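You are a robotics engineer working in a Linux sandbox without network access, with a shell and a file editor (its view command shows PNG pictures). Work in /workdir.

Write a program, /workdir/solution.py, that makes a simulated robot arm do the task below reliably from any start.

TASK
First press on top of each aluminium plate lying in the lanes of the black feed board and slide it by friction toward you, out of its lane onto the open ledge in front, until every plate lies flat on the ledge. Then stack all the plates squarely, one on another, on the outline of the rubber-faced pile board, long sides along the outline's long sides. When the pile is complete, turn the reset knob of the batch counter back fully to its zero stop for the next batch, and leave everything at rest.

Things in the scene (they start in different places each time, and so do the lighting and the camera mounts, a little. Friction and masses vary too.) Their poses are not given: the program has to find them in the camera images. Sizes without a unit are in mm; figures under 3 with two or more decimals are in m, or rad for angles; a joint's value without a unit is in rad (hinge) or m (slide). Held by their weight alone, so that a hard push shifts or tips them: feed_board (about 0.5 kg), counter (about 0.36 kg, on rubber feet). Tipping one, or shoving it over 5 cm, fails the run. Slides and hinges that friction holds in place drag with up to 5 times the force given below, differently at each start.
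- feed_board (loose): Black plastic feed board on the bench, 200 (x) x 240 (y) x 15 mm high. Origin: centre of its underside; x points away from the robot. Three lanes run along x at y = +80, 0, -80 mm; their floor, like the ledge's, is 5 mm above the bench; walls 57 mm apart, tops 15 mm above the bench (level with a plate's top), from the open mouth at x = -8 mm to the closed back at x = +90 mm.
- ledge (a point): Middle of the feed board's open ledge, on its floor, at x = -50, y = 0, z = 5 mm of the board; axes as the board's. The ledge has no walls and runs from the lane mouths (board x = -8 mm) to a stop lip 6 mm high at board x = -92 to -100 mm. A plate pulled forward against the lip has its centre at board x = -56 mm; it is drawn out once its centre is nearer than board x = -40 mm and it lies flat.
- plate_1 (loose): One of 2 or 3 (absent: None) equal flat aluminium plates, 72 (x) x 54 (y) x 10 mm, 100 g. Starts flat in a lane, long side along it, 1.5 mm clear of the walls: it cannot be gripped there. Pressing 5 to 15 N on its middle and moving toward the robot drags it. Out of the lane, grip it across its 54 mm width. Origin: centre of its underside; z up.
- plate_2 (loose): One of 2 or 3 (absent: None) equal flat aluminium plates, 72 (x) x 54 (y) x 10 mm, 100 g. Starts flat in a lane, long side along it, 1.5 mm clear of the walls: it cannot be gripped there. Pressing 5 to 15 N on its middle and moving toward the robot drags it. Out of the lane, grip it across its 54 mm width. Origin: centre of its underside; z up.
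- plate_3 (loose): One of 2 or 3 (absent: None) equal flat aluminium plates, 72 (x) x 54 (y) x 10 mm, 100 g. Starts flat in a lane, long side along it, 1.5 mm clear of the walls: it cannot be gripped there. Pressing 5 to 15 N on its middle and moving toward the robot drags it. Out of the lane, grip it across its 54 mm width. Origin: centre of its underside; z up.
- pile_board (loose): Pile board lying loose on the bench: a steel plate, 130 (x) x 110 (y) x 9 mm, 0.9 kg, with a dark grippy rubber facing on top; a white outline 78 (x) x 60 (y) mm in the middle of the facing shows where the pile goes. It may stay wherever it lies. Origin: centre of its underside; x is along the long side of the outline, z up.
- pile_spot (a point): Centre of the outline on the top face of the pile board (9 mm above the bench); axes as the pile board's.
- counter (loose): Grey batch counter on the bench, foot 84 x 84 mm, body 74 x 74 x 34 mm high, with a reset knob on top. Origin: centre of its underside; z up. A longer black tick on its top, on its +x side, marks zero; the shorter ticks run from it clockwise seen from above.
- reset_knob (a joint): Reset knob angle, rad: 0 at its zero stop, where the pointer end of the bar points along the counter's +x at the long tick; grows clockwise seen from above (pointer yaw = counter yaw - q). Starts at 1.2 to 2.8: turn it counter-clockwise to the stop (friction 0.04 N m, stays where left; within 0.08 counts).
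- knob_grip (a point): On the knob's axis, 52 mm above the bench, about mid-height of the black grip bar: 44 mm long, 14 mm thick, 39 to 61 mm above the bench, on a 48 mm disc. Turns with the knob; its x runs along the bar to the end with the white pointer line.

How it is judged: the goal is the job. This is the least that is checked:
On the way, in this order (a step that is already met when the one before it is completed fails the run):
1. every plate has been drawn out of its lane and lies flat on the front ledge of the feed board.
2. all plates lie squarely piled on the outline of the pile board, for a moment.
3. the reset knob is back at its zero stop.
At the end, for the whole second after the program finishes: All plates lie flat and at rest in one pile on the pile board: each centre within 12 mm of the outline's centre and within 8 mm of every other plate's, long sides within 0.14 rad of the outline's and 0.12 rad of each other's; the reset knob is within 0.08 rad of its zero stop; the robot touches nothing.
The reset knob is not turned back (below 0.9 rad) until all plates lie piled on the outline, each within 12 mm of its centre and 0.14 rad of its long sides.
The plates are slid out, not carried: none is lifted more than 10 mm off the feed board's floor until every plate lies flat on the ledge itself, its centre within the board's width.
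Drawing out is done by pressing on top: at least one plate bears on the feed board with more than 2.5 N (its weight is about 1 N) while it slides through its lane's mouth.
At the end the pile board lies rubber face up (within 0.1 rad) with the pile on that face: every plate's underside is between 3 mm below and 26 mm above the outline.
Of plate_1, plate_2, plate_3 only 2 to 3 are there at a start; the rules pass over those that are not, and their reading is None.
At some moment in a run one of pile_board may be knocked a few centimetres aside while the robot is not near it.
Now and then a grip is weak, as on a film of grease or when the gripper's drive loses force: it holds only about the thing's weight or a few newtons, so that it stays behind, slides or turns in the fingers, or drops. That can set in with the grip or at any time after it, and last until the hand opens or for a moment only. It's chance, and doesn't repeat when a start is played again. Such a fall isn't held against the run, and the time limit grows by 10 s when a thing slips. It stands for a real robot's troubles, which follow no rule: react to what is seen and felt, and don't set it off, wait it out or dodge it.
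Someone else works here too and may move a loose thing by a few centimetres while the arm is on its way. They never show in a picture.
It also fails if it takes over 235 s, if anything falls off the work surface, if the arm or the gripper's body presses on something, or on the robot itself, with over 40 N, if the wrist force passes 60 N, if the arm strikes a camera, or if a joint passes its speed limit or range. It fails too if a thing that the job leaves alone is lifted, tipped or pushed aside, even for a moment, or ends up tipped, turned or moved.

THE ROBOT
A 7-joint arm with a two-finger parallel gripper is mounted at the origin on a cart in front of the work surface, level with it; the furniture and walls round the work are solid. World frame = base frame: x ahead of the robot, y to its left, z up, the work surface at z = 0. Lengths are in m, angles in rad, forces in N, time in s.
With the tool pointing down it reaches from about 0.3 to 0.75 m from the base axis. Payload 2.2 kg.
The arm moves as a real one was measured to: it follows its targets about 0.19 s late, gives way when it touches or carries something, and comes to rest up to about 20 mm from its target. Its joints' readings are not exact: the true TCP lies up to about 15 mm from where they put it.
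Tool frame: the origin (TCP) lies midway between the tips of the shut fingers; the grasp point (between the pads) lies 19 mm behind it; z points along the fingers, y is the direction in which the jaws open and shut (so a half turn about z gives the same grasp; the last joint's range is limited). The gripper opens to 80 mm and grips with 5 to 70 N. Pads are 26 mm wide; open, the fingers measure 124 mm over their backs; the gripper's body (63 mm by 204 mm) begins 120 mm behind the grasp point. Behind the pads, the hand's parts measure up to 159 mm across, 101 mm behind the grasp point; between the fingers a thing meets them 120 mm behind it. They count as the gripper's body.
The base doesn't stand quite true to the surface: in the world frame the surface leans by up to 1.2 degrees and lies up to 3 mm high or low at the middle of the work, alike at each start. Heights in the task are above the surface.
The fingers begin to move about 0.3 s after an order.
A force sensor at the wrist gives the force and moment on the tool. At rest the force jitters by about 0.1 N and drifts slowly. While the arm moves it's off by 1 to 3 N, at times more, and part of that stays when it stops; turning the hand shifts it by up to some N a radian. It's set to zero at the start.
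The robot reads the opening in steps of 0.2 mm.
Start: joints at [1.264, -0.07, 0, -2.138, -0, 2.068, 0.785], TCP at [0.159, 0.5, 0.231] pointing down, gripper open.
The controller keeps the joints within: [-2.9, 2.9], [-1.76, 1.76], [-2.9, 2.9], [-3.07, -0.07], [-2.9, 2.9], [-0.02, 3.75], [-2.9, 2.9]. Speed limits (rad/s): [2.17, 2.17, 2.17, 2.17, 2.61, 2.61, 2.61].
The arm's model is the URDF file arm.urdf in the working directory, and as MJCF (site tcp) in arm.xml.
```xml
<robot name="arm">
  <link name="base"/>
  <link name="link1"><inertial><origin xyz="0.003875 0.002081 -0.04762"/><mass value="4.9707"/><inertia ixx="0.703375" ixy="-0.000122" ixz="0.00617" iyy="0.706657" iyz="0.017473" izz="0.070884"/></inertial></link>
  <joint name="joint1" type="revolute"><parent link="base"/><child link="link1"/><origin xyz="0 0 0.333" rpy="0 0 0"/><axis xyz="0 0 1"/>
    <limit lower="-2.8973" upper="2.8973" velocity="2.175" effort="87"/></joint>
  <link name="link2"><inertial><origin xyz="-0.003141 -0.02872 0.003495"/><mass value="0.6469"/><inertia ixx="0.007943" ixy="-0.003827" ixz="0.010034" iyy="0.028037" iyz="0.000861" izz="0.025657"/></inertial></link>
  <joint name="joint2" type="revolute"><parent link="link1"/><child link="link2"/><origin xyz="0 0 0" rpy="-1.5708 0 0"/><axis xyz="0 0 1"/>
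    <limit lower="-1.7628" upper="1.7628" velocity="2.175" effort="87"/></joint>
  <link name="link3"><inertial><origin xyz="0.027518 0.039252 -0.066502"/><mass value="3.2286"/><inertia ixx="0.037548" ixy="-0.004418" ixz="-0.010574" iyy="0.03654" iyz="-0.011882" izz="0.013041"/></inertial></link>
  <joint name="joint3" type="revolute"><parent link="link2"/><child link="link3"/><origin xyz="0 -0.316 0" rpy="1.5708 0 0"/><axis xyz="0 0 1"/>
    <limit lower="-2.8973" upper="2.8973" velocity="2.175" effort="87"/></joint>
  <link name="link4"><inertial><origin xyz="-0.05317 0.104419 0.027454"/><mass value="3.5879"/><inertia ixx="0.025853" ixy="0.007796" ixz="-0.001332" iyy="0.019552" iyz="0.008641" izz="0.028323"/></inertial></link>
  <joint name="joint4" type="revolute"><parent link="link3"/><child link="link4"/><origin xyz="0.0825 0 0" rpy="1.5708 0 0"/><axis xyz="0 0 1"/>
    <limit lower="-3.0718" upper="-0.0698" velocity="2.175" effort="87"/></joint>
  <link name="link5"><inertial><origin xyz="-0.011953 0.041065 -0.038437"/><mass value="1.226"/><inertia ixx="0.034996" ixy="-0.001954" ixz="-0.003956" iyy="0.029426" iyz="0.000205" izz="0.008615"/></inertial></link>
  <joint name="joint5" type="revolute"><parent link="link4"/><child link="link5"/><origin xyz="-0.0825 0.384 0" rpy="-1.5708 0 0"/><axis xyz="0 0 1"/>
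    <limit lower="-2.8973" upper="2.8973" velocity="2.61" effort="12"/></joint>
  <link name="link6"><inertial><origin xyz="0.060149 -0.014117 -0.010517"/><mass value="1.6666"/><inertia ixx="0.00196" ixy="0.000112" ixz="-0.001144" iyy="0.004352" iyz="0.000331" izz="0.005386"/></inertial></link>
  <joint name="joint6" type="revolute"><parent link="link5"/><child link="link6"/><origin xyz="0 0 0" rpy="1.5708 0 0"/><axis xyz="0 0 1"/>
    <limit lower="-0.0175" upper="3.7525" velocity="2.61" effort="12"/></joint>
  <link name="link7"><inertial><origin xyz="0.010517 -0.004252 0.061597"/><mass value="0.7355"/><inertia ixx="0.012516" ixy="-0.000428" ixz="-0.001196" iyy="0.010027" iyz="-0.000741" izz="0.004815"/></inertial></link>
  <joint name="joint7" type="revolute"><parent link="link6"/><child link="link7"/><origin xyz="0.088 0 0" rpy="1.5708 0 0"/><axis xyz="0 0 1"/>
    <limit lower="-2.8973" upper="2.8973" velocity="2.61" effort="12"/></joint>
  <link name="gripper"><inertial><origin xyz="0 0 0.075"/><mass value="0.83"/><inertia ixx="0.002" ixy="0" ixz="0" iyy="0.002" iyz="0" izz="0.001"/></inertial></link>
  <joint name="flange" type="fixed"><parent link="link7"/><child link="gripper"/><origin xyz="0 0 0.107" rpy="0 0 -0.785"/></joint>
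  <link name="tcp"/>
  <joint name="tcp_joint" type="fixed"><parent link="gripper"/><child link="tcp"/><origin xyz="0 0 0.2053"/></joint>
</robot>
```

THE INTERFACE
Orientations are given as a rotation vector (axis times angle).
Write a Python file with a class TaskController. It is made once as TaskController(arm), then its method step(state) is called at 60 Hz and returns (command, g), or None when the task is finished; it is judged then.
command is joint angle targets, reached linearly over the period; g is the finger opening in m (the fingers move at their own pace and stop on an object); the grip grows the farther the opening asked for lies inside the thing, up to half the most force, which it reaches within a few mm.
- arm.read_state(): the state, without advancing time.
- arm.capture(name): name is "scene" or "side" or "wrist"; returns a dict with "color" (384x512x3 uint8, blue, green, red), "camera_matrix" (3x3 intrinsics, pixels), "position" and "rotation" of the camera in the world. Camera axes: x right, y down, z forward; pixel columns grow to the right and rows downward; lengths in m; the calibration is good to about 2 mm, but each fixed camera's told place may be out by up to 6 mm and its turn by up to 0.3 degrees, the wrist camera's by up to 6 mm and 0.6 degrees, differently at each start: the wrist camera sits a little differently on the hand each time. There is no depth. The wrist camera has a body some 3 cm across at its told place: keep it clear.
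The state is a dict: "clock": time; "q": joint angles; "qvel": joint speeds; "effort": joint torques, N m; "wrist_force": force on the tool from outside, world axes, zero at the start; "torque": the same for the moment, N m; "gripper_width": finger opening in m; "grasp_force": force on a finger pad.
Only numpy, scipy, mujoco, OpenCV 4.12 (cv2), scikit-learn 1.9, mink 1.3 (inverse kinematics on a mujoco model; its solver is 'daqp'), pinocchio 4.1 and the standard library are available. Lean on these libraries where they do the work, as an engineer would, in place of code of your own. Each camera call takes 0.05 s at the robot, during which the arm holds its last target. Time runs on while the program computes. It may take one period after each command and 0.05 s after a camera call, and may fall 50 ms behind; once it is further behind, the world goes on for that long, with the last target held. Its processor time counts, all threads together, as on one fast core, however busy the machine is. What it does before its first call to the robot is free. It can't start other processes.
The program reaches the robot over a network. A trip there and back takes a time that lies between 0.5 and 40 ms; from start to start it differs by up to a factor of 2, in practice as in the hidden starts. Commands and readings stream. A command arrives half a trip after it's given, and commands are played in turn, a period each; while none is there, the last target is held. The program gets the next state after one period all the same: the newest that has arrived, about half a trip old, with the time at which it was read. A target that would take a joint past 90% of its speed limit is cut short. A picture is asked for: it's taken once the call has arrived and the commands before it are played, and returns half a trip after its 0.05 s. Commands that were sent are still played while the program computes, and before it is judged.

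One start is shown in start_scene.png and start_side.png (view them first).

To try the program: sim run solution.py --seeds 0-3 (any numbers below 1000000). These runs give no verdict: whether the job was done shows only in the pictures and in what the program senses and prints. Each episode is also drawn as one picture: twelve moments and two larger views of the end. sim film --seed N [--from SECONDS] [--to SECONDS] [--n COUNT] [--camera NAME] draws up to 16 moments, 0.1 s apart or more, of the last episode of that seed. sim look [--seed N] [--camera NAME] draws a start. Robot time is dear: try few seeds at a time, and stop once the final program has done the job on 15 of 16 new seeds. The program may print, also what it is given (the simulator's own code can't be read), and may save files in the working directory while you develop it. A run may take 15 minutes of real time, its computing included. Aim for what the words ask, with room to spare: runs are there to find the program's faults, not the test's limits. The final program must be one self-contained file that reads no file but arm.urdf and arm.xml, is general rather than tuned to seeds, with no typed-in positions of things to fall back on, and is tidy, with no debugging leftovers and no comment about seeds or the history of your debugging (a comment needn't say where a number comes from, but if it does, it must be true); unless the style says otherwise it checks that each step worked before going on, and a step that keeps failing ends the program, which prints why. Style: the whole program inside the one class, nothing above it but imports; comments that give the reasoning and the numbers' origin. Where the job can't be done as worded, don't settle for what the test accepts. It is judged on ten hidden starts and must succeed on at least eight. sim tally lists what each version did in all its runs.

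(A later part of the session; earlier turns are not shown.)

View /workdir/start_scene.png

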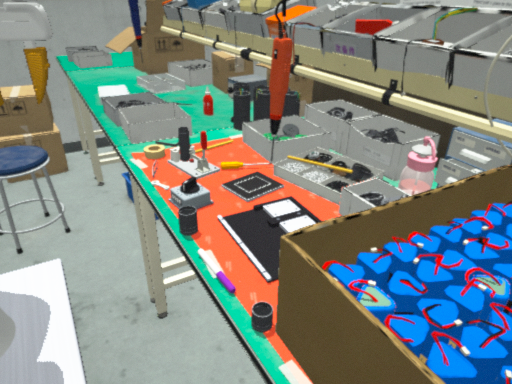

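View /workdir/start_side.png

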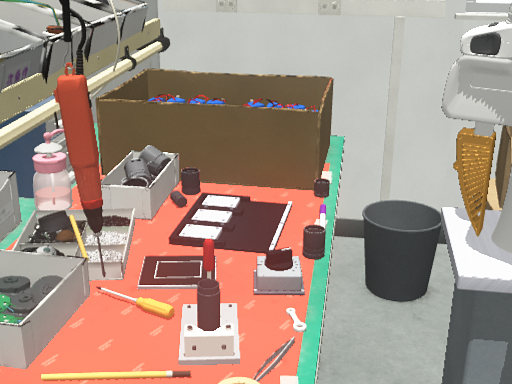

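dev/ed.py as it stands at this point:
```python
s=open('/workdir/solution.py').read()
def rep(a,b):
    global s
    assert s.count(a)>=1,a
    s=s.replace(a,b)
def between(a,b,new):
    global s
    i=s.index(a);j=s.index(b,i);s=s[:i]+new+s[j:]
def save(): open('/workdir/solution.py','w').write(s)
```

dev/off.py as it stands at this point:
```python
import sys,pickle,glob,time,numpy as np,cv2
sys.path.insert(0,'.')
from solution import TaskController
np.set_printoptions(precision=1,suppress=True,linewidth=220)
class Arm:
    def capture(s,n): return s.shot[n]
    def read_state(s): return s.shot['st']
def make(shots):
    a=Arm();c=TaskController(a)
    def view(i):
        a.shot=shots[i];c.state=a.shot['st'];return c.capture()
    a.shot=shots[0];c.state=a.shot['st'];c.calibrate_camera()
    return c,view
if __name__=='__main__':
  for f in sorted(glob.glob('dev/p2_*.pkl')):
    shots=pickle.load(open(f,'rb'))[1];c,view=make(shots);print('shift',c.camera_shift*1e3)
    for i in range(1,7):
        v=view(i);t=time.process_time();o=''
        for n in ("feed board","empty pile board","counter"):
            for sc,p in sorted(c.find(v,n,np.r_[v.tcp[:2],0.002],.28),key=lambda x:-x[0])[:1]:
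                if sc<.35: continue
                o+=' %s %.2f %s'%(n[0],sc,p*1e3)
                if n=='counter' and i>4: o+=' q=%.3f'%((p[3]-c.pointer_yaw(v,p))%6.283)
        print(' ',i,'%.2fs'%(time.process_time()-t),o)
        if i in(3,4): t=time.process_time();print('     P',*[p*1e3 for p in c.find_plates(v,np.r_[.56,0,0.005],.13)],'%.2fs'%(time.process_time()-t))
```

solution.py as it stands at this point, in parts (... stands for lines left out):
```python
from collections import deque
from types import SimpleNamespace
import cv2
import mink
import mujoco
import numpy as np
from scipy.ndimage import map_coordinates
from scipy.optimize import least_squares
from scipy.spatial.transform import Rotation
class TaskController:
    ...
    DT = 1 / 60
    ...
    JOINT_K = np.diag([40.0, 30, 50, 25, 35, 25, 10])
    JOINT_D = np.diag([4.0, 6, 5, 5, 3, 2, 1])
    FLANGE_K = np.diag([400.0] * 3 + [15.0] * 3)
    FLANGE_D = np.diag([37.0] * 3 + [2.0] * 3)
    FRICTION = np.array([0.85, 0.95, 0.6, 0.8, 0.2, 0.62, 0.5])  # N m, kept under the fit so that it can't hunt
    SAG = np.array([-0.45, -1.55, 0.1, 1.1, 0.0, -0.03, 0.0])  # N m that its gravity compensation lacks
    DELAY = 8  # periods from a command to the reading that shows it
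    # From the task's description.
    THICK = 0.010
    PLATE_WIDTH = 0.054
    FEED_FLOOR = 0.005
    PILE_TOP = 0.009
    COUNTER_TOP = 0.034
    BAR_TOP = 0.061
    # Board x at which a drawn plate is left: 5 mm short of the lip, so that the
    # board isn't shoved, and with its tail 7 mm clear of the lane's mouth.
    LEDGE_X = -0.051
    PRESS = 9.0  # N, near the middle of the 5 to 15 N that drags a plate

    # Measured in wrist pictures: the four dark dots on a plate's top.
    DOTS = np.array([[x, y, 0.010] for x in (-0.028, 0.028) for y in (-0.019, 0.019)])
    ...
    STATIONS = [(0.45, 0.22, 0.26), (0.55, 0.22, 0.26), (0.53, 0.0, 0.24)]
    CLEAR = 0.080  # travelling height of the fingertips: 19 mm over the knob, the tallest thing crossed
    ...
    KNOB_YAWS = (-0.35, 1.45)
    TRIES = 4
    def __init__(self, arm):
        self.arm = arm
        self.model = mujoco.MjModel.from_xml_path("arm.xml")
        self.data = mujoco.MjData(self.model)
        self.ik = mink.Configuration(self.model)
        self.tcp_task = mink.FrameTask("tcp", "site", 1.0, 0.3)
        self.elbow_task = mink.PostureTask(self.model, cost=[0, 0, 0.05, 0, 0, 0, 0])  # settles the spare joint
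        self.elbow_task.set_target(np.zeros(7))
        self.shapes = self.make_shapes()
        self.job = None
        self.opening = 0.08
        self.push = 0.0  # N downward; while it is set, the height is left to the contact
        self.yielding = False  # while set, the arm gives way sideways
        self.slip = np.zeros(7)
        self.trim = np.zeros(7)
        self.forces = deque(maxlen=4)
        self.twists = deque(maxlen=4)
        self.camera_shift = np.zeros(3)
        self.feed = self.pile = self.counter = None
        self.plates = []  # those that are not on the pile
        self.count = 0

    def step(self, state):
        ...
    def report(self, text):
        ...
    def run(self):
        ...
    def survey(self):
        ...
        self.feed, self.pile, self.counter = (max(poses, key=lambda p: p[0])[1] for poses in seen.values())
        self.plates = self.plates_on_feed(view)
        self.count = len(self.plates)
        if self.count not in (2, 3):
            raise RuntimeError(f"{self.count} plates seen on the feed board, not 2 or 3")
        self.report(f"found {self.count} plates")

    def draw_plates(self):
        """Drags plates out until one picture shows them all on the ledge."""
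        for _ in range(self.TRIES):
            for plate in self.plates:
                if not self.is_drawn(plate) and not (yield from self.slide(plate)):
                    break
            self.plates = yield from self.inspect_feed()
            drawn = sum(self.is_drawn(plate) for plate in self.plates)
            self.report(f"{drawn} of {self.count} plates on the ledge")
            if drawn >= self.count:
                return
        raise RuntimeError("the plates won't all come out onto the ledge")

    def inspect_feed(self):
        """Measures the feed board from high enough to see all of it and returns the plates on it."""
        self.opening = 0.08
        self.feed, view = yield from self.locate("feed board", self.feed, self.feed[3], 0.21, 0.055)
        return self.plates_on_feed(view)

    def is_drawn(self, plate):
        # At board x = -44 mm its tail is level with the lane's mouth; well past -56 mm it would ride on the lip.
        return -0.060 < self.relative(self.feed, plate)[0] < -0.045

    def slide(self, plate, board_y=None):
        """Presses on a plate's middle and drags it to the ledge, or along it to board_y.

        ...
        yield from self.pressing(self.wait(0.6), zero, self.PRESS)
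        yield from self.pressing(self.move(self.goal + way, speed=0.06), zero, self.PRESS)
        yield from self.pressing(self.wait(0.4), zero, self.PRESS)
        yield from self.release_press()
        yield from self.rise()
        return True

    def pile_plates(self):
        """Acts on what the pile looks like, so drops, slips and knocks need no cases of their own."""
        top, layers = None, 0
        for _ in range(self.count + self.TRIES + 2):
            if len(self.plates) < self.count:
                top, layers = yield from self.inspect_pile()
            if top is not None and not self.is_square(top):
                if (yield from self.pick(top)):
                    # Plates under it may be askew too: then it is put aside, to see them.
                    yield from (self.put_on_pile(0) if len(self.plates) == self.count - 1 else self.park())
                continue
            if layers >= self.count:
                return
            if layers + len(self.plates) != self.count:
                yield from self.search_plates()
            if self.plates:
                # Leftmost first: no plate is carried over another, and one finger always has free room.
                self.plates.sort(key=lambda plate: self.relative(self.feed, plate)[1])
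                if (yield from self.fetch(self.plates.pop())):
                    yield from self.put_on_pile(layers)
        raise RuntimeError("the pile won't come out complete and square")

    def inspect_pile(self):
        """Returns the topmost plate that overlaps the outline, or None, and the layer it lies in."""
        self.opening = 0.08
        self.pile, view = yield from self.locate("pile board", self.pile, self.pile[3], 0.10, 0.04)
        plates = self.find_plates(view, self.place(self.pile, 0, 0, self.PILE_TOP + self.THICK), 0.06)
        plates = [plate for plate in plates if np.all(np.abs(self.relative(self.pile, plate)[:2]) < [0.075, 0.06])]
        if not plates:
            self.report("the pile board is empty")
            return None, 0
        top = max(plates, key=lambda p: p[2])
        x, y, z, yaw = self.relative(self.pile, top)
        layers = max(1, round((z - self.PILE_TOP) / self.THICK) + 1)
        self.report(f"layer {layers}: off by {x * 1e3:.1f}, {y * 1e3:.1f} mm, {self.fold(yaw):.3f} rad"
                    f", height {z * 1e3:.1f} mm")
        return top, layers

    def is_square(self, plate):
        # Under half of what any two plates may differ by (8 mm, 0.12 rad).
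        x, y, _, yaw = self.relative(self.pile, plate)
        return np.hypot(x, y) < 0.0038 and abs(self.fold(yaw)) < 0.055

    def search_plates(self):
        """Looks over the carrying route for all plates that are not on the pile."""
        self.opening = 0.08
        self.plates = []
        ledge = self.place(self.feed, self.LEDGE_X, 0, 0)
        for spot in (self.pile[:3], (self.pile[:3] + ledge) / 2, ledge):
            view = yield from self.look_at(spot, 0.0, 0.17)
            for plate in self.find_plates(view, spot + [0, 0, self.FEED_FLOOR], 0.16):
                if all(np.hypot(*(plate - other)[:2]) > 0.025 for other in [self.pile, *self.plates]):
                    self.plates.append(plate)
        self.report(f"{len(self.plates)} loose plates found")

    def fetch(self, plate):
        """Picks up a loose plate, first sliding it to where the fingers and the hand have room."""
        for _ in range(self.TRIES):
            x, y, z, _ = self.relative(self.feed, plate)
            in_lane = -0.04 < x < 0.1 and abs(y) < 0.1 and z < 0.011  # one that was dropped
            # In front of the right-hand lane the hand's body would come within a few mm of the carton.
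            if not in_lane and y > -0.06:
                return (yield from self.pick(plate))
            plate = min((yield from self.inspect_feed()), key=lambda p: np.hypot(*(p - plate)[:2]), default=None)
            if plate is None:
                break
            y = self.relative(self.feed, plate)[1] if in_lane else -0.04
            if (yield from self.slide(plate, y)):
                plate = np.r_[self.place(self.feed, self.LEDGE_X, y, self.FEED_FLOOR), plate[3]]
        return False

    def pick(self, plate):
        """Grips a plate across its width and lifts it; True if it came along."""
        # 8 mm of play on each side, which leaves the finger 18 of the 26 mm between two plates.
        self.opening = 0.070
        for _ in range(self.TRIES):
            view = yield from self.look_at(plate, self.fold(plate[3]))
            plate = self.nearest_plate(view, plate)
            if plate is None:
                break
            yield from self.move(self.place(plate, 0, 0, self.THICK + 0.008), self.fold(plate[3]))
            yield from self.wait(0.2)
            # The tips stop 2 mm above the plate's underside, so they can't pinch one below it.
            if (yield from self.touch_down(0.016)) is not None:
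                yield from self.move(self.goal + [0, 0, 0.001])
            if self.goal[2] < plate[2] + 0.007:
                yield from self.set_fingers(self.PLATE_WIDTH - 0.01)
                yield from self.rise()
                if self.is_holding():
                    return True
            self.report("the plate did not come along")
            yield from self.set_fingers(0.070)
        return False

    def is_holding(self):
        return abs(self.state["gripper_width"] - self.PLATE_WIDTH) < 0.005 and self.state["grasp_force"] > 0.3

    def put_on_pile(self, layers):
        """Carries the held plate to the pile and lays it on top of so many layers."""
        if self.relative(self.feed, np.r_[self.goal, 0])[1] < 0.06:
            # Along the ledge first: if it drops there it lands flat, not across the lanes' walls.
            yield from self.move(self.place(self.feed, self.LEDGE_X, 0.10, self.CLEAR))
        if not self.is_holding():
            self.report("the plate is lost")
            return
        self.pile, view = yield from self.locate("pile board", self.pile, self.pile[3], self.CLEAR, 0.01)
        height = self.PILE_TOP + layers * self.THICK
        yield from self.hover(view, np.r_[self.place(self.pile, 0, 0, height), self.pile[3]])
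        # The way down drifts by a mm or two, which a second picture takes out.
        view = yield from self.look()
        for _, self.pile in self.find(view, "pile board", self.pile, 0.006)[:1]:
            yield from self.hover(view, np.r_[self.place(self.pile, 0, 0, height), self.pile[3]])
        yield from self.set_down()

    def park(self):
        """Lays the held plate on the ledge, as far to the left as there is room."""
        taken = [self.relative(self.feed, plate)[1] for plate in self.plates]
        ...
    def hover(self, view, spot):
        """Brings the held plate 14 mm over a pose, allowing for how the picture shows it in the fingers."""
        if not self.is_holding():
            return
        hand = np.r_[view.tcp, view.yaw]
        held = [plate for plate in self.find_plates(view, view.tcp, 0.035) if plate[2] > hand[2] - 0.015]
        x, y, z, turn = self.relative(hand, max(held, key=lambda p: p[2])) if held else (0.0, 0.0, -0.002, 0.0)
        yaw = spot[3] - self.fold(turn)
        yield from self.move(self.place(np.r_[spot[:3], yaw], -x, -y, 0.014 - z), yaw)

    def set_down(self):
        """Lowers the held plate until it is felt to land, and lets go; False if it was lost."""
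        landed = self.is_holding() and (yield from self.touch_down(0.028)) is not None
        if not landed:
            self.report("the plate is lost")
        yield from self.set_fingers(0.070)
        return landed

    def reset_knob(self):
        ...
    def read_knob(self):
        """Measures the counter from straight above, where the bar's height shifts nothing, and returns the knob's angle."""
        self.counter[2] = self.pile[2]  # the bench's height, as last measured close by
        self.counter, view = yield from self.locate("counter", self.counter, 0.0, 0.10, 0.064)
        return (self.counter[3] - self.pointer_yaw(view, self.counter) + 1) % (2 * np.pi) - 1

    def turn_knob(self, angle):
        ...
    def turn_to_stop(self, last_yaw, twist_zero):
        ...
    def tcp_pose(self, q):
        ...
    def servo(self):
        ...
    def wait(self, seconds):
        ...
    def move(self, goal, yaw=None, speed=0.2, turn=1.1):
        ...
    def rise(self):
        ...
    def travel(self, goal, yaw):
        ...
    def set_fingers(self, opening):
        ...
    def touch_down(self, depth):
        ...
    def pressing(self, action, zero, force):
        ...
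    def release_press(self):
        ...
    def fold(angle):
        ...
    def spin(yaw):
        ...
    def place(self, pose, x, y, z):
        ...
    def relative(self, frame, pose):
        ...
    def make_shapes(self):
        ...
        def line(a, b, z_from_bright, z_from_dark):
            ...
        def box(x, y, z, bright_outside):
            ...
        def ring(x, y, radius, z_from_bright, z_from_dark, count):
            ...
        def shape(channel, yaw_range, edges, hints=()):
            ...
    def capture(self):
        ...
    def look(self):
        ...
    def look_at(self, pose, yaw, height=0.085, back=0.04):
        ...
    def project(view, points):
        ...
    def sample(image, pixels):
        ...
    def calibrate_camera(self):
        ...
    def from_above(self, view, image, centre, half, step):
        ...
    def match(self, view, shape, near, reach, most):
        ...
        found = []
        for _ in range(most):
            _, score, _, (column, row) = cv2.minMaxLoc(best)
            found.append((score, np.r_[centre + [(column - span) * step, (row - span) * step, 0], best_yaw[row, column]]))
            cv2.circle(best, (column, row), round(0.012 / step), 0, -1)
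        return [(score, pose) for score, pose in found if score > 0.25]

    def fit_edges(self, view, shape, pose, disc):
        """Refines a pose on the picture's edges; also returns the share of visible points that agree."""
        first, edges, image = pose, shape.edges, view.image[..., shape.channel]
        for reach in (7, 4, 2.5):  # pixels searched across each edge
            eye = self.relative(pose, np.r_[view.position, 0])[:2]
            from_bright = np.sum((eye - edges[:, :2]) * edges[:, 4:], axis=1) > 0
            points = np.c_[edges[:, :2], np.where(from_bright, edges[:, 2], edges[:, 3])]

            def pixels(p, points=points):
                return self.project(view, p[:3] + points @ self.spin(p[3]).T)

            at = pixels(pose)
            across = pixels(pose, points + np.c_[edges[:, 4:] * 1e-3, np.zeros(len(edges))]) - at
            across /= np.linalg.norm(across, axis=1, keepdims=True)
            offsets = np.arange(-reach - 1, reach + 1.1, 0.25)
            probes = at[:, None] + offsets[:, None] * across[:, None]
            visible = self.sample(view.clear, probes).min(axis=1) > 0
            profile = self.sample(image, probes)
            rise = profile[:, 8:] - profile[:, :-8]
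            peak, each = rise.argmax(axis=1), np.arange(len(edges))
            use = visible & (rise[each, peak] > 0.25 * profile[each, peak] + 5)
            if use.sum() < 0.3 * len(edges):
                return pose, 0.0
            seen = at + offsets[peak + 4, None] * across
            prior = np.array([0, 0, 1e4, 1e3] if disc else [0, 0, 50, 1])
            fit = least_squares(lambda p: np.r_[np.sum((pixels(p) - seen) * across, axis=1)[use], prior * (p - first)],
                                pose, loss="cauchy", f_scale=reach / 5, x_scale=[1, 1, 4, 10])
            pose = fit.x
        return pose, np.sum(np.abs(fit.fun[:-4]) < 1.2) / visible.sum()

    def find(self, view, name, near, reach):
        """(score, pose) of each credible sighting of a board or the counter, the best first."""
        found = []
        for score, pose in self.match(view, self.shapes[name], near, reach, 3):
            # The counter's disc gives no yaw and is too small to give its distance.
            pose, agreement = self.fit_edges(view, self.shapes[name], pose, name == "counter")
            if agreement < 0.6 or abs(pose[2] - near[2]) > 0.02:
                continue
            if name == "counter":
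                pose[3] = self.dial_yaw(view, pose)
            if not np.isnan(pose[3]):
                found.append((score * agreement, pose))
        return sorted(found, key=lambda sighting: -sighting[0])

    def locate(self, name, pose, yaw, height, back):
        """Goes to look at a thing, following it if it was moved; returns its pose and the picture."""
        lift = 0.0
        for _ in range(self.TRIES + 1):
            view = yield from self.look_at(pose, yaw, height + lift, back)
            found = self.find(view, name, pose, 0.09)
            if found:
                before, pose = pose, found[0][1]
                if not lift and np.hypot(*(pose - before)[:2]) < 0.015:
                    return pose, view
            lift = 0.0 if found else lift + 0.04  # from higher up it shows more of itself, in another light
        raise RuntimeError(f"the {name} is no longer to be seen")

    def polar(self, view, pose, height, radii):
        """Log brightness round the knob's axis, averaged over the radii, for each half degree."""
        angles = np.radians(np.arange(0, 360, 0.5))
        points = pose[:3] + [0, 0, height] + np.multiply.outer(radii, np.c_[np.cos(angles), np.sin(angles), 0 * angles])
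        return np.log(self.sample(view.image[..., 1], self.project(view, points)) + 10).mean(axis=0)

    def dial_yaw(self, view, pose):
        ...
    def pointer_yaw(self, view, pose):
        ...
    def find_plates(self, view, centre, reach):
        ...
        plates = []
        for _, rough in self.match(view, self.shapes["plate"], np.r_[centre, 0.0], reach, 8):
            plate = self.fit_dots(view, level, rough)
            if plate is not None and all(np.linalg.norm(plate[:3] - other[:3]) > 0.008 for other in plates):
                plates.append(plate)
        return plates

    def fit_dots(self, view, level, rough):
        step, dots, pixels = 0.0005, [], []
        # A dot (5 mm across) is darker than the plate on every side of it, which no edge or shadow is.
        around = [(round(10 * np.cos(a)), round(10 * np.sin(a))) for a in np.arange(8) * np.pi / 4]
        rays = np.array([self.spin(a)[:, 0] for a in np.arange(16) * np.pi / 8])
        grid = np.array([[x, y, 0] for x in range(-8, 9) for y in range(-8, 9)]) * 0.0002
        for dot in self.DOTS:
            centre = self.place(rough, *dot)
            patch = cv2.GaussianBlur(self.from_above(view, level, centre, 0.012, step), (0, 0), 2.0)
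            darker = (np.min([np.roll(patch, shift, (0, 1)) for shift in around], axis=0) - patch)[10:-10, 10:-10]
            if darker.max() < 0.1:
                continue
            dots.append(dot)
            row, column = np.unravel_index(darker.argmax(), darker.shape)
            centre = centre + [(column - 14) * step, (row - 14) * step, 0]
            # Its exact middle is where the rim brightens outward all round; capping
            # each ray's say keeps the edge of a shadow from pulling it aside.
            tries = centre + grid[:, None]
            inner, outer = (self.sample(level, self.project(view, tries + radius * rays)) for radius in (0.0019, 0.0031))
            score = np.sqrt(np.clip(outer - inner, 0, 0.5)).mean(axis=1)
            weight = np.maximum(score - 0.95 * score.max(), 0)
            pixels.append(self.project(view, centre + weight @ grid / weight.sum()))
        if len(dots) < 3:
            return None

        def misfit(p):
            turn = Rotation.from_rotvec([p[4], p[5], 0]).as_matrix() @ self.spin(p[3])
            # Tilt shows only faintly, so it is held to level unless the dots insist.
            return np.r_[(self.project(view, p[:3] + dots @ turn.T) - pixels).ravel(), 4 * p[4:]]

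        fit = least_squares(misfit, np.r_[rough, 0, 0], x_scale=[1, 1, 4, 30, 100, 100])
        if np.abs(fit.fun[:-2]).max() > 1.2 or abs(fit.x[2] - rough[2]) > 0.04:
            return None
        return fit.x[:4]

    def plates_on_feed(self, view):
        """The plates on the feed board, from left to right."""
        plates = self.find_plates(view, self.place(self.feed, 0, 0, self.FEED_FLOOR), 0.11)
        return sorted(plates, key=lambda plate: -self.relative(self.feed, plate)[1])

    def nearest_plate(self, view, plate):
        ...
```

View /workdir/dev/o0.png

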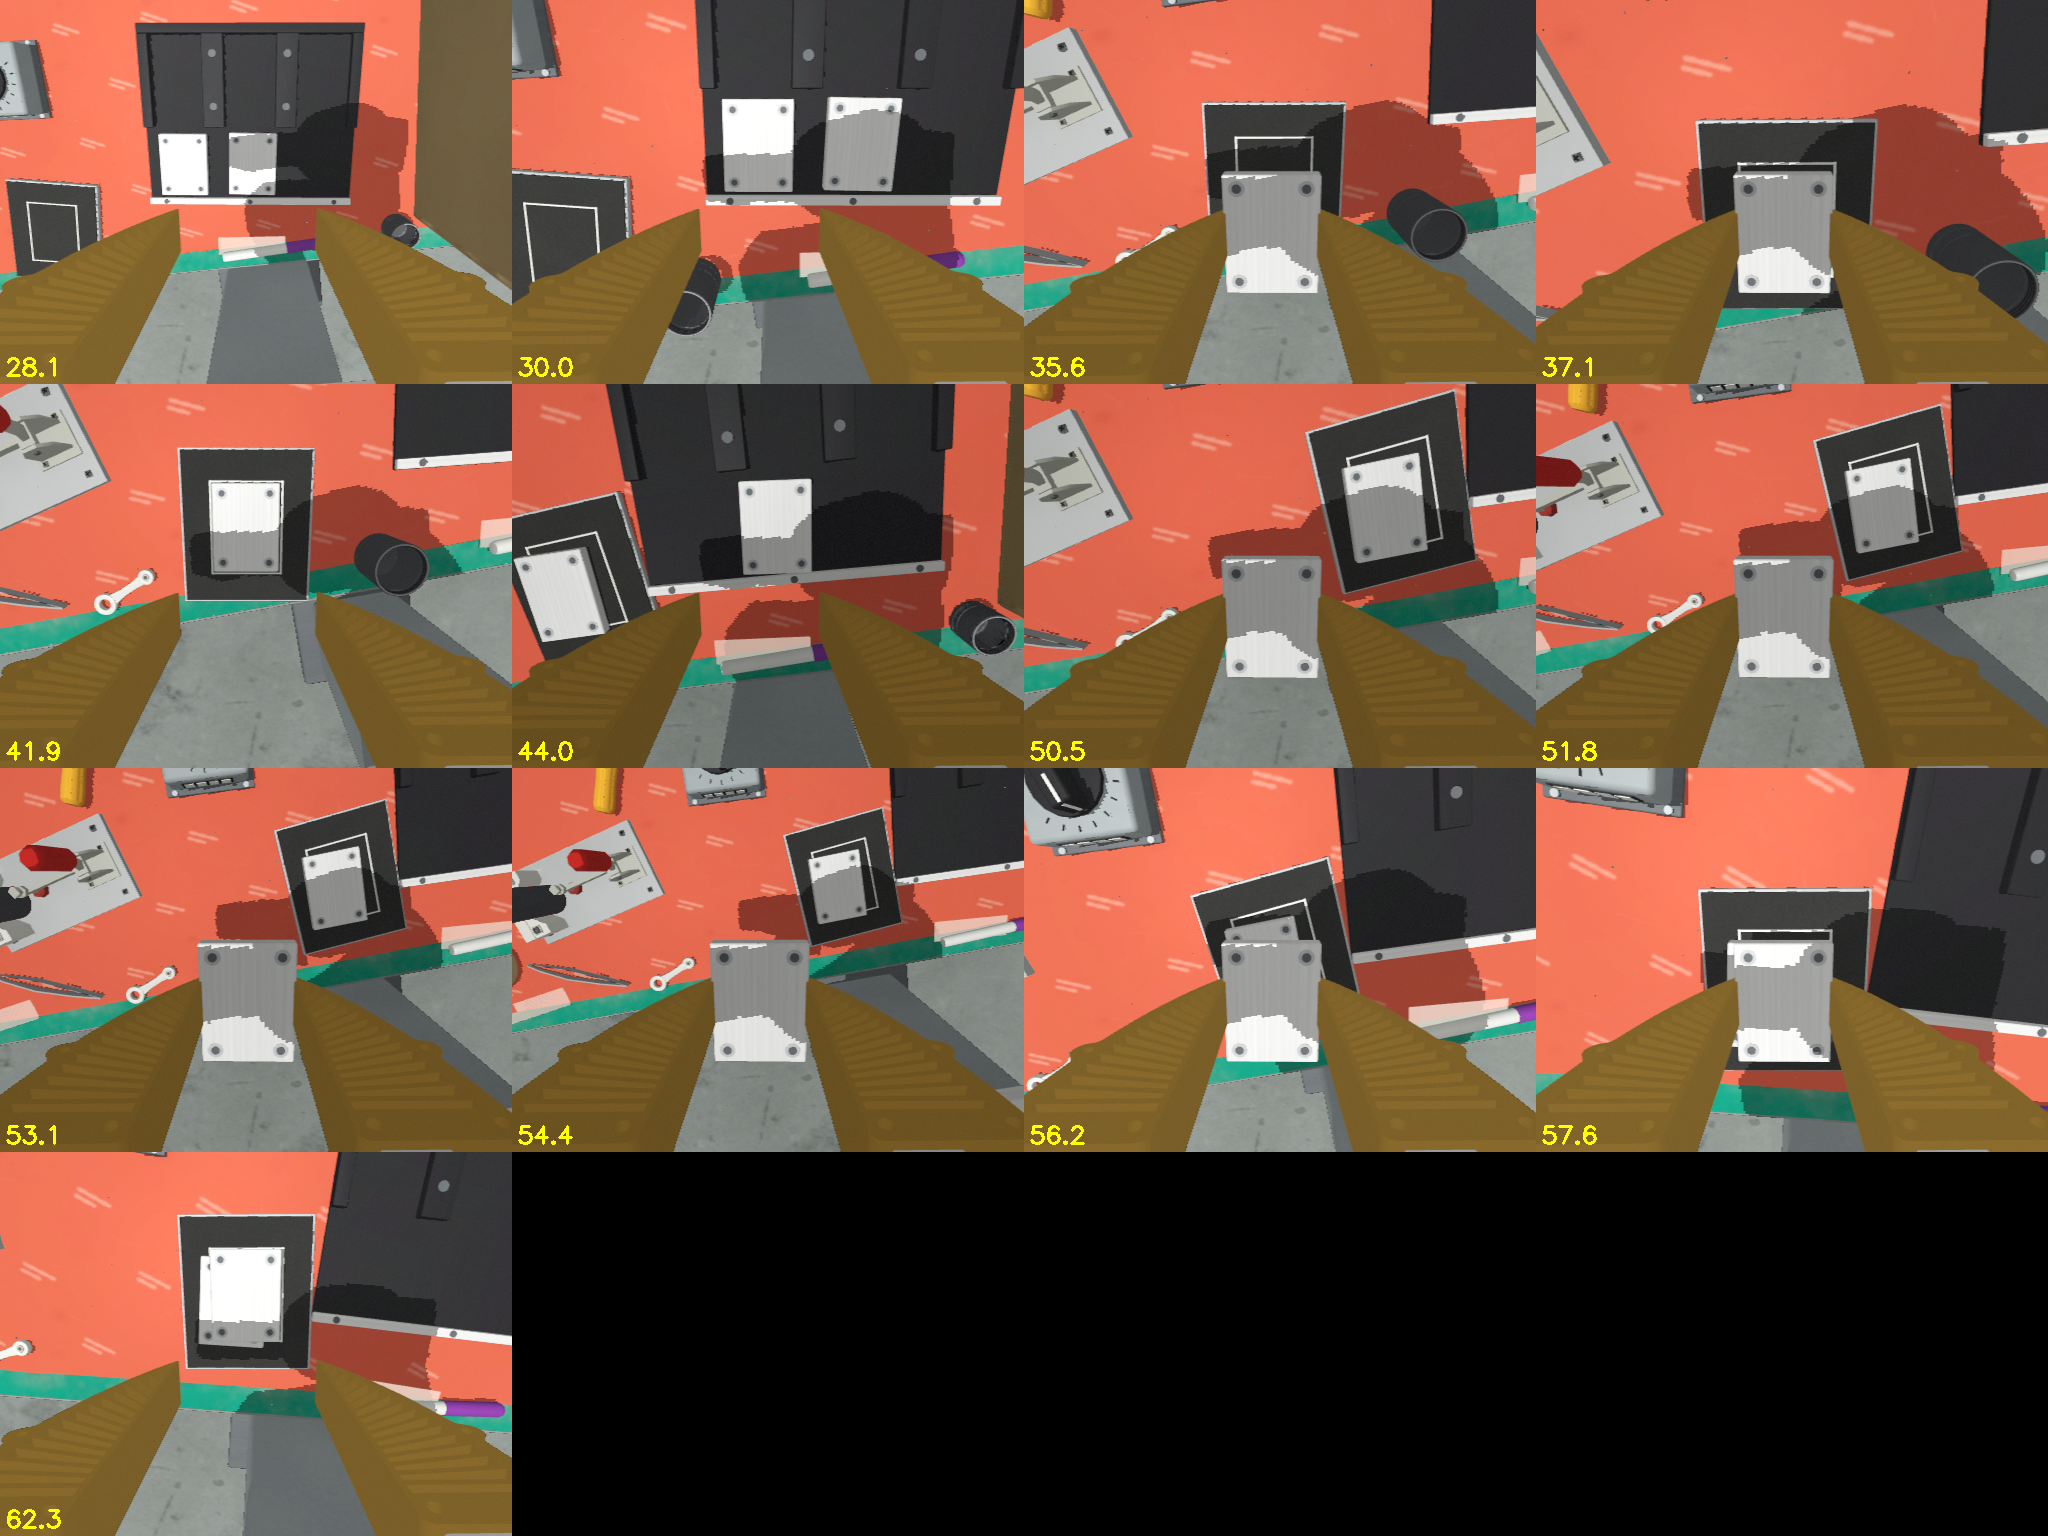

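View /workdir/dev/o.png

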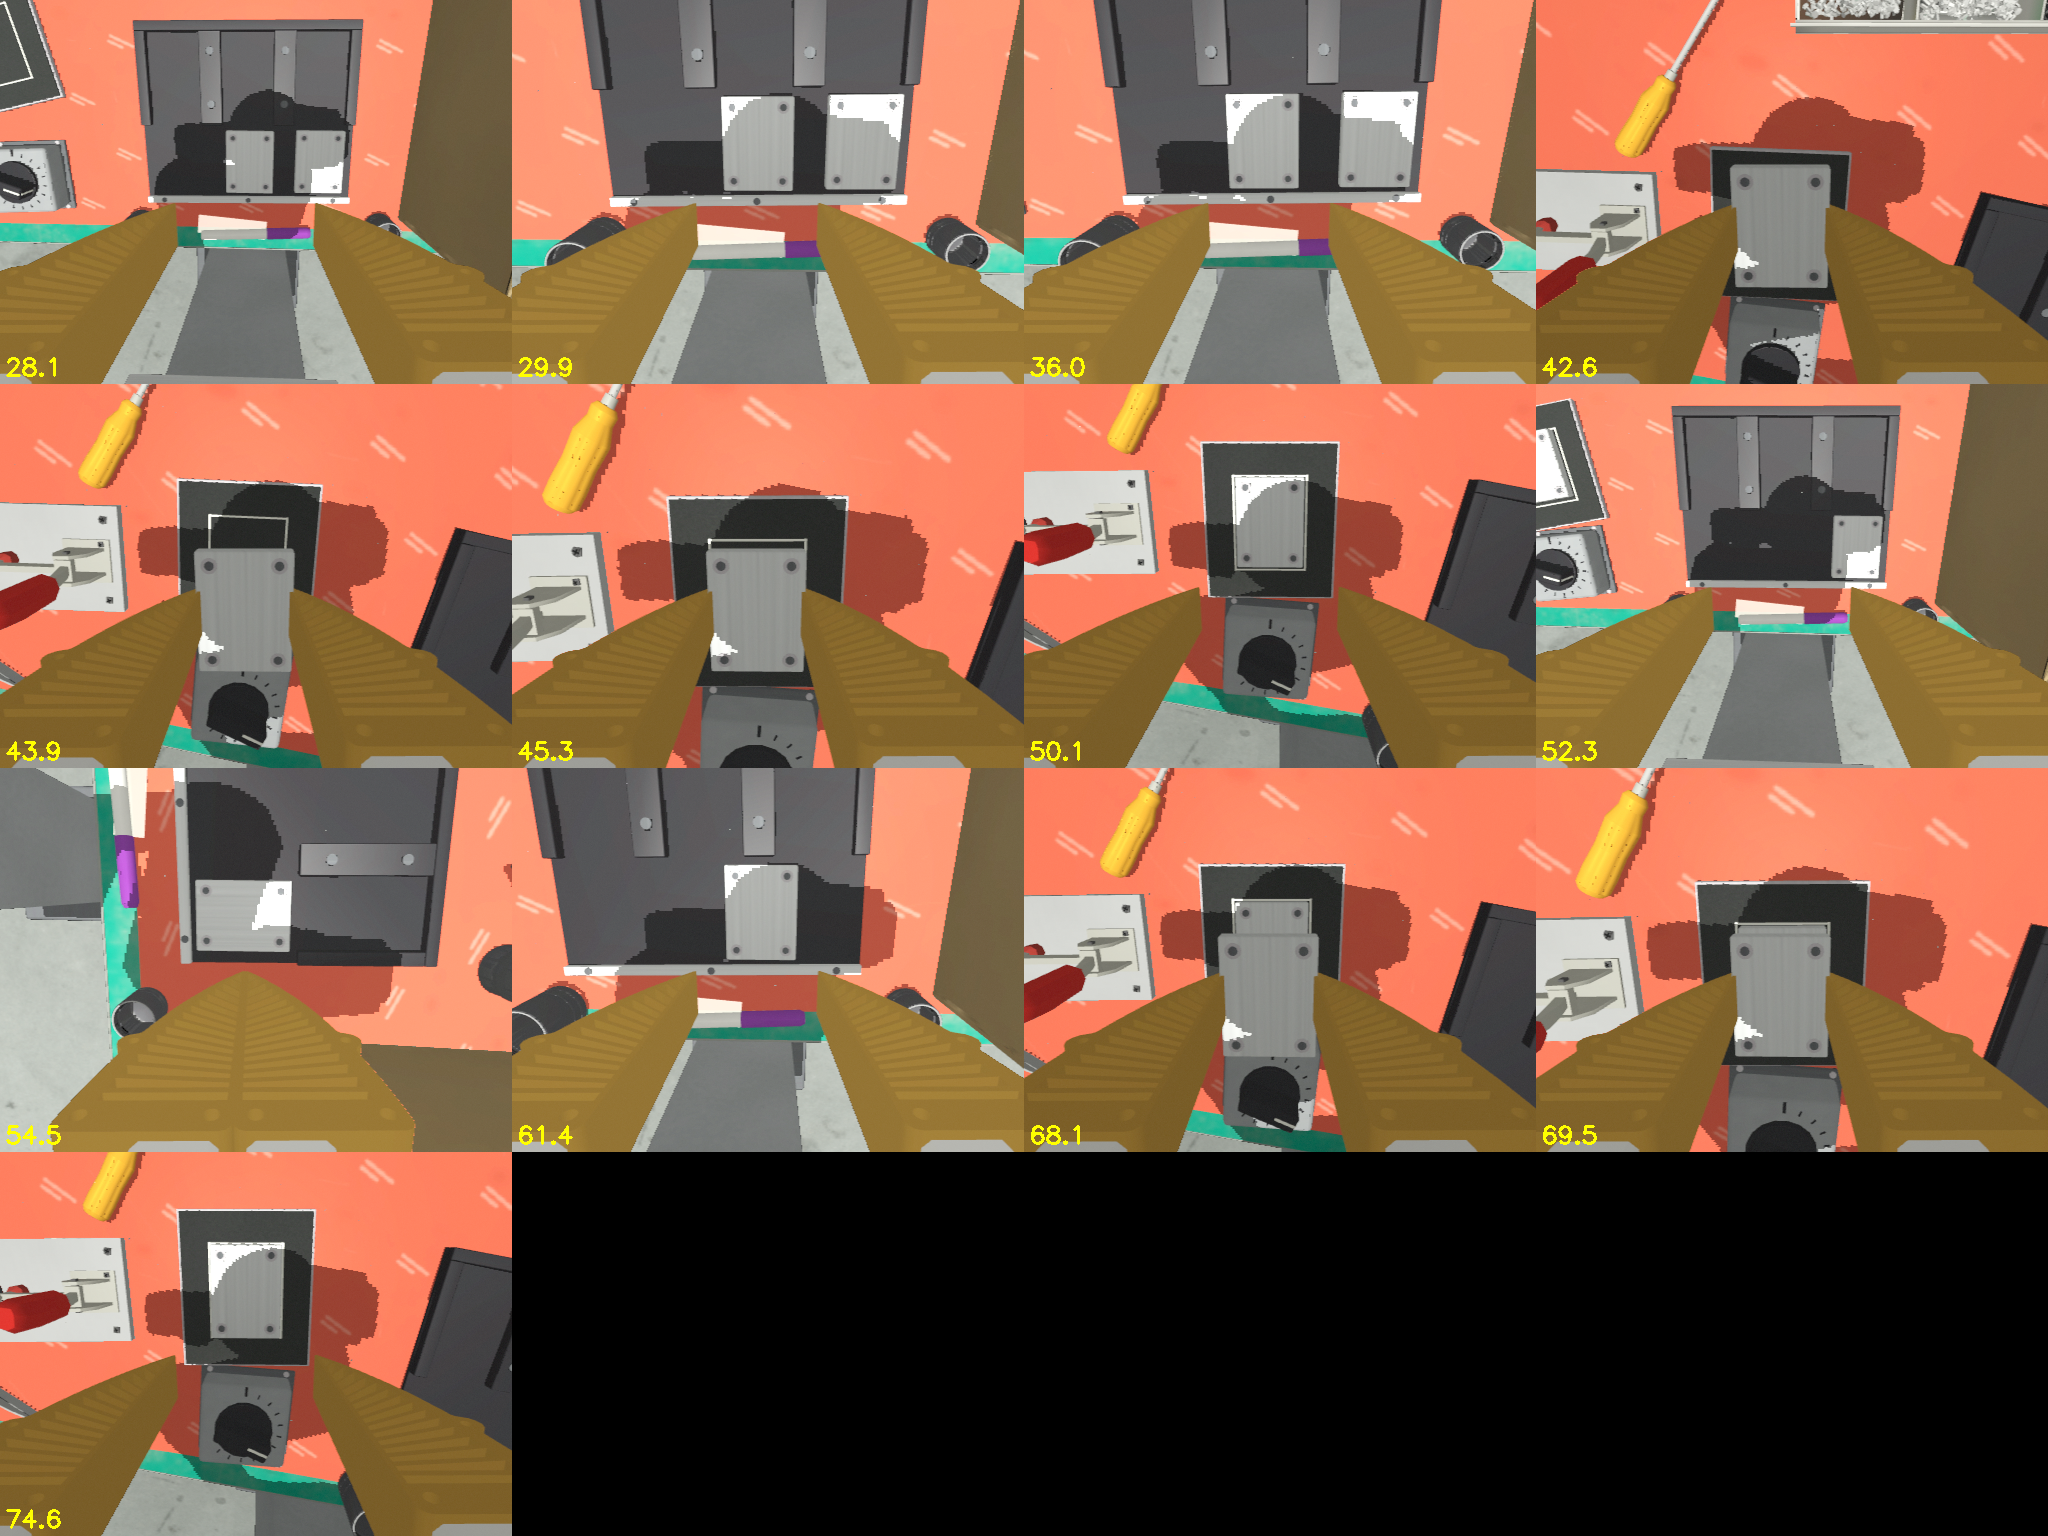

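```bash
cd /workdir/dev; python - <<'E'
from ed import *
between("    def draw_plates(self):","    def is_drawn",'''    def draw_plates(self):
        """Drags plates out until one picture shows them all on the ledge."""
        for _ in range(self.TRIES):
            for plate in self.plates:
                if not self.is_drawn(plate) and not (yield from self.slide(plate)):
                    break
            self.opening = self.WIDE_OPEN
            self.plates = yield from self.inspect_feed()
            self.count = max(self.count, len(self.plates))
            drawn = sum(self.is_drawn(plate) for plate in self.plates)
            self.report(f"{drawn} of {self.count} plates on the ledge")
            if drawn == self.count:
                return
        raise RuntimeError("the plates won't all come out onto the ledge")

    def inspect_feed(self):
        """Measures the feed board from high enough to see all of it and returns the plates on it."""
        self.feed, view = yield from self.locate("feed board", self.feed, 0.21, 0.055)
        return self.plates_on_feed(view)

''')
between("    def pile_plates(self):","    def search_plates",'''    def pile_plates(self):
        """Acts on what the pile looks like, so drops, slips and knocks need no cases of their own."""
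        for _ in range(2 * self.count + self.TRIES):
            top, layers, square = yield from self.inspect_pile()
            if not square:
                if (yield from self.pick(top)):
                    # Plates under it may be askew too: then it is put aside, to see them.
                    yield from (self.put_on_pile(0) if len(self.plates) == self.count - 1 else self.park())
                continue
            if layers >= self.count:
                return
            if layers + len(self.plates) != self.count:
                yield from self.search_plates()
            if self.plates:
                # Leftmost first: no plate is carried over another, and one finger always has free room.
                self.plates.sort(key=lambda plate: self.relative(self.feed, plate)[1])
                if (yield from self.fetch(self.plates.pop())):
                    yield from self.put_on_pile(layers)
        raise RuntimeError("the pile won't come out complete and square")

    def inspect_pile(self):
        """Returns the topmost plate that overlaps the outline, its layer, and whether the pile is square."""
        self.opening = self.WIDE_OPEN
        self.pile, view = yield from self.locate("pile board", self.pile, 0.10, 0.04)
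        plates = self.find_plates(view, self.place(self.pile, 0, 0, self.PILE_TOP + self.THICK), 0.075)
        plates = [plate for plate in plates if np.all(np.abs(self.relative(self.pile, plate)[:2]) < [0.075, 0.06])]
        if not plates:
            self.report("the outline is empty")
            return None, 0, True
        top = max(plates, key=lambda plate: plate[2])
        x, y, z, yaw = self.relative(self.pile, top)
        layers = max(1, round((z - self.PILE_TOP) / self.THICK) + 1)
        # Under half of what any two plates may differ by (8 mm, 0.12 rad).
        square = np.hypot(x, y) < 0.0038 and abs(self.fold(yaw)) < 0.055 and not self.sticks_out(view, top)
        self.report(f"layer {layers} is off by ({x * 1e3:.1f}, {y * 1e3:.1f}) mm and {self.fold(yaw):.3f} rad"
                    + ("" if square else ": the pile is not square"))
        return top, layers, square

''')
rep("        self.opening = 0.08\n","        self.opening = self.WIDE_OPEN\n")
rep("    TRIES = 4\n","    TRIES = 4\n")
rep("    # Board x at which","""    WIDE_OPEN = 0.080
    # 8 mm of play on each side of a plate, which leaves a finger 18 of the 26 mm between two plates.
    PLATE_OPEN = 0.070
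    # Board x at which""")
rep("""        # 8 mm of play on each side, which leaves the finger 18 of the 26 mm between two plates.
        self.opening = 0.070
""","        self.opening = self.PLATE_OPEN\n")
rep("set_fingers(0.070)","set_fingers(self.PLATE_OPEN)")
rep("""            plate = min((yield from self.inspect_feed())""","""            self.opening = self.WIDE_OPEN
            plate = min((yield from self.inspect_feed())""")
rep("""                yield from self.set_fingers(self.PLATE_WIDTH - 0.01)
                yield from self.rise()
                if self.is_holding():
                    return True
""","""                yield from self.set_fingers(self.PLATE_WIDTH - 0.014)
                if self.state["grasp_force"] > 15:  # a sound grip reads 35 N
                    yield from self.rise()
                    if self.is_holding():
                        return True
""")
rep("""        return abs(self.state["gripper_width"] - self.PLATE_WIDTH) < 0.005 and self.state["grasp_force"] > 0.3""",
"""        # The pads give, so a held plate reads up to 5 mm narrow; empty fingers close to 14 mm under its width.
        return abs(self.state["gripper_width"] - self.PLATE_WIDTH) < 0.009 and self.state["grasp_force"] > 0.3""")
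between("        if not self.is_holding():\n            self.report(\"the plate is lost\")\n            return\n        self.pile","    def hover",'''        if self.is_holding():
            yield from self.travel(self.place(self.pile, -0.01, 0, self.CLEAR), self.pile[3])
        # The way down drifts by a mm or two, which the second picture takes out.
        for _ in range(2):
            view = yield from self.look()
            if not self.is_holding():
                break
            pile, agreement = self.fit_edges(view, "pile board", self.pile)
            if agreement < 0.6 or np.hypot(*(pile - self.pile)[:2]) > 0.004 or abs(pile[3] - self.pile[3]) > 0.03:
                # A knock shifts the plates on the board, and the held one hides them.
                self.report("the pile board has moved")
                yield from self.park()
                return
            self.pile = pile
            yield from self.hover(view, np.r_[self.place(pile, 0, 0, self.PILE_TOP + layers * self.THICK), pile[3]])
        yield from self.set_down()

    def park(self):
        """Lays the held plate on the ledge, in front of the left lane or else the middle one."""
        # A knocked pile board may have shoved the feed board.
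        self.feed, _ = yield from self.locate("feed board", self.feed, 0.13, 0.01)
        left_taken = any(self.relative(self.feed, plate)[1] > 0.03 for plate in self.plates)
        spot = np.r_[self.place(self.feed, self.LEDGE_X, 0.0 if left_taken else 0.08, self.FEED_FLOOR), self.feed[3]]
        view = yield from self.look_at(spot, spot[3], self.CLEAR, 0.0)
        yield from self.hover(view, spot)
        if (yield from self.set_down()):
            self.plates.append(spot)

''')
rep('self.locate("counter", self.counter, 0.0, 0.10, 0.064)','self.locate("counter", self.counter, 0.10, 0.064, 0.0)')
rep('''    def fit_edges(self, view, shape, pose, disc):
        """Refines a pose on the picture's edges; also returns the share of visible points that agree."""
''','''    def fit_edges(self, view, name, pose):
        """Refines a pose on the picture's edges; also returns the share of visible points that agree."""
        shape = self.shapes[name]
        # The counter's disc gives no yaw and is too small to give its distance: those two are held.
        prior = np.array([0, 0, 1e4, 1e3] if name == "counter" else [0, 0, 50, 1])
''')
rep("            prior = np.array([0, 0, 1e4, 1e3] if disc else [0, 0, 50, 1])\n","")
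rep("""            # The counter's disc gives no yaw and is too small to give its distance.
            pose, agreement = self.fit_edges(view, self.shapes[name], pose, name == "counter")""","""            pose, agreement = self.fit_edges(view, name, pose)""")
rep("if use.sum() < 0.3 * len(edges):","if use.sum() < 0.25 * len(edges):")
rep("if not np.isnan(pose[3]):","if score * agreement > 0.35 and not np.isnan(pose[3]):")
between("    def locate(","    def polar(",'''    def locate(self, name, pose, height, back, yaw=None):
        """Goes to look at a thing, following it if it was moved; returns its pose and the picture."""
        lift = 0.0
        for _ in range(2 * self.TRIES):
            view = yield from self.look_at(pose, pose[3] if yaw is None else yaw, height + lift, back)
            found = self.find(view, name, pose, 0.17 if lift else 0.06)
            if found:
                before, pose = pose, found[0][1]
                if not lift and np.hypot(*(pose - before)[:2]) < 0.015:
                    return pose, view
            lift = 0.0 if found else min(lift + 0.08, 0.29 - height)  # from higher up more of the bench shows
        raise RuntimeError(f"the {name} is no longer to be seen")

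''')
between("        plates = []\n        for _, rough","    def fit_dots",'''        roughs = self.match(view, self.shapes["plate"], np.r_[centre, 0.0], reach, 8)
        fits = [fit for _, rough in roughs if (fit := self.fit_dots(view, level, rough))]
        plates = []
        for _, plate in sorted(fits, key=lambda fit: -fit[0]):
            if all(np.linalg.norm(plate[:3] - other[:3]) > 0.025 for other in plates):
                plates.append(plate)
        return plates

''')
rep("""    def fit_dots(self, view, level, rough):
""","""    def fit_dots(self, view, level, rough):
        \"\"\"(number of dots seen, pose) of the plate near a rough pose, or None if there is none.\"\"\"
""")
rep("or abs(fit.x[2] - rough[2]) > 0.04:","or abs(fit.x[2] - rough[2]) > 0.04 or np.hypot(*fit.x[4:]) > 0.5:")
rep("return fit.x[:4]","return len(dots), fit.x[:4]")
rep("    def plates_on_feed(self, view):",'''    def sticks_out(self, view, top):
        """Whether a plate lower in the pile shows 6 mm outside the top one, where only dark rubber should."""
        border = self.shapes["plate"].template
        border = border[np.any(np.abs(border[:, :2]) > [0.035, 0.026], axis=1)]
        inside, beside, beyond = (
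            self.sample(view.image[..., 0], self.project(view, np.array(
                [self.place(top, *point, self.THICK) for point in border[:, :2] - out * border[:, 4:]])))
            for out in (-0.002, 0.006, 0.020))
        return np.mean((beside > 0.7 * np.percentile(inside, 15)) & (beside > 1.6 * beyond)) > 0.1

    def plates_on_feed(self, view):''')
save()
E
cd ..; cat > dev/q4.py <<'E'
from off import *
np.set_printoptions(precision=1)
for f in sys.argv[1:]:
  log,shots=pickle.load(open(f,'rb'));c,view=make(shots);print(f)
  for i in range(4,len(shots)):
    v=view(i)
    if v.tcp[1]<.12 or not .095<v.tcp[2]<.115 or shots[i]['st']['gripper_width']<.075: continue
    for s,p in c.find(v,'pile board',np.r_[c.place(np.r_[v.tcp,v.yaw],.04,0,0)[:2],0.003,v.yaw],.06)[:1]:
        print('  %.1f %.2f'%(shots[i]['st']['clock'],s),'pile',p*1e3,'top',*[(c.relative(p,q)*1e3,c.sticks_out(v,q)) for q in c.find_plates(v,p[:3]+[0,0,.019],.075)])
E
python dev/q4.py dev/r_*.pkl; sim film --seed 0 --from 42.8 --to 44.4 --n 8 --camera side
```

```text
dev/r_20305964.pkl
dev/r_20482966.pkl
  48.9 0.82 pile [645.5 227.5   3.8 242.4] top (array([ 1.6,  0.2,  7.4, -0.6]), np.False_)
  63.7 0.83 pile [645.3 227.5   2.9 240.9] top (array([ 1.9, -0. , 18.2, -1.4]), np.False_)
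  87.5 0.83 pile [645.4 227.5   3.3 242.8] top (array([ 1.9,  0.2, 27. , -1.5]), np.False_)
dev/r_20783227.pkl
  50.1 0.82 pile [580.9 254.6   1.6 210.3] top (array([1.1, 0.1, 7.7, 0.5]), np.False_)
  74.6 0.83 pile [580.7 254.5   1.3 210.4] top (array([ 1. ,  0. , 18.3, -1. ]), np.False_)
  100.7 0.83 pile [580.9 254.6   1.4 210.9] top (array([ 0.8, -0. , 17.8, -0.7]), np.False_)
dev/r_20784020.pkl
  44.7 0.79 pile [611.7 226.6   3.6 -92. ] top (array([ 1.1, -0.3,  7.1, -2.9]), np.False_)
  68.7 0.80 pile [611.7 226.6   3.4 -92.7] top (array([ 2.2,  0.7, 17.4, -5.3]), np.False_)
  94.5 0.79 pile [611.8 226.6   3.3 -92.9] top (array([ 2. ,  0.7, 17.1, -4.2]), np.False_)
dev/r_20789400.pkl
  41.9 0.77 pile [ 462.6  244.1   -0.7 -168.6] top (array([ 0.5,  0.3,  8.6, -1.8]), np.False_)
  62.3 0.87 pile [497.6 140.5   2.1  96.3] top (array([ 1.4,  0.5, 17.9, -5. ]), np.True_)
  98.8 0.87 pile [497.7 140.7   2.2  95.1] top (array([ 1.3,  0.4, 17.7, -3.2]), np.True_)
dev/r_20789423.pkl
  50.5 0.87 pile [669.6 226.6   3.6 261.8] top (array([ 0.9, -0.2,  8.2, -3.1]), np.False_)
  65.3 0.88 pile [669.5 226.6   3.7 262.2] top (array([ 1.4, -0.2, 18.7, -2.3]), np.False_)
  89.3 0.88 pile [669.4 226.5   4.  261.4] top (array([ 1.6, -0.6, 28.3,  1. ]), np.False_)
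  115.8 0.88 pile [669.5 226.6   4.  264.3] top (array([ 1.5, -0.5, 28.1, -2.3]), np.False_)
picture: /workdir/pics/part_0_0.png
```

View /workdir/pics/part_0_0.png

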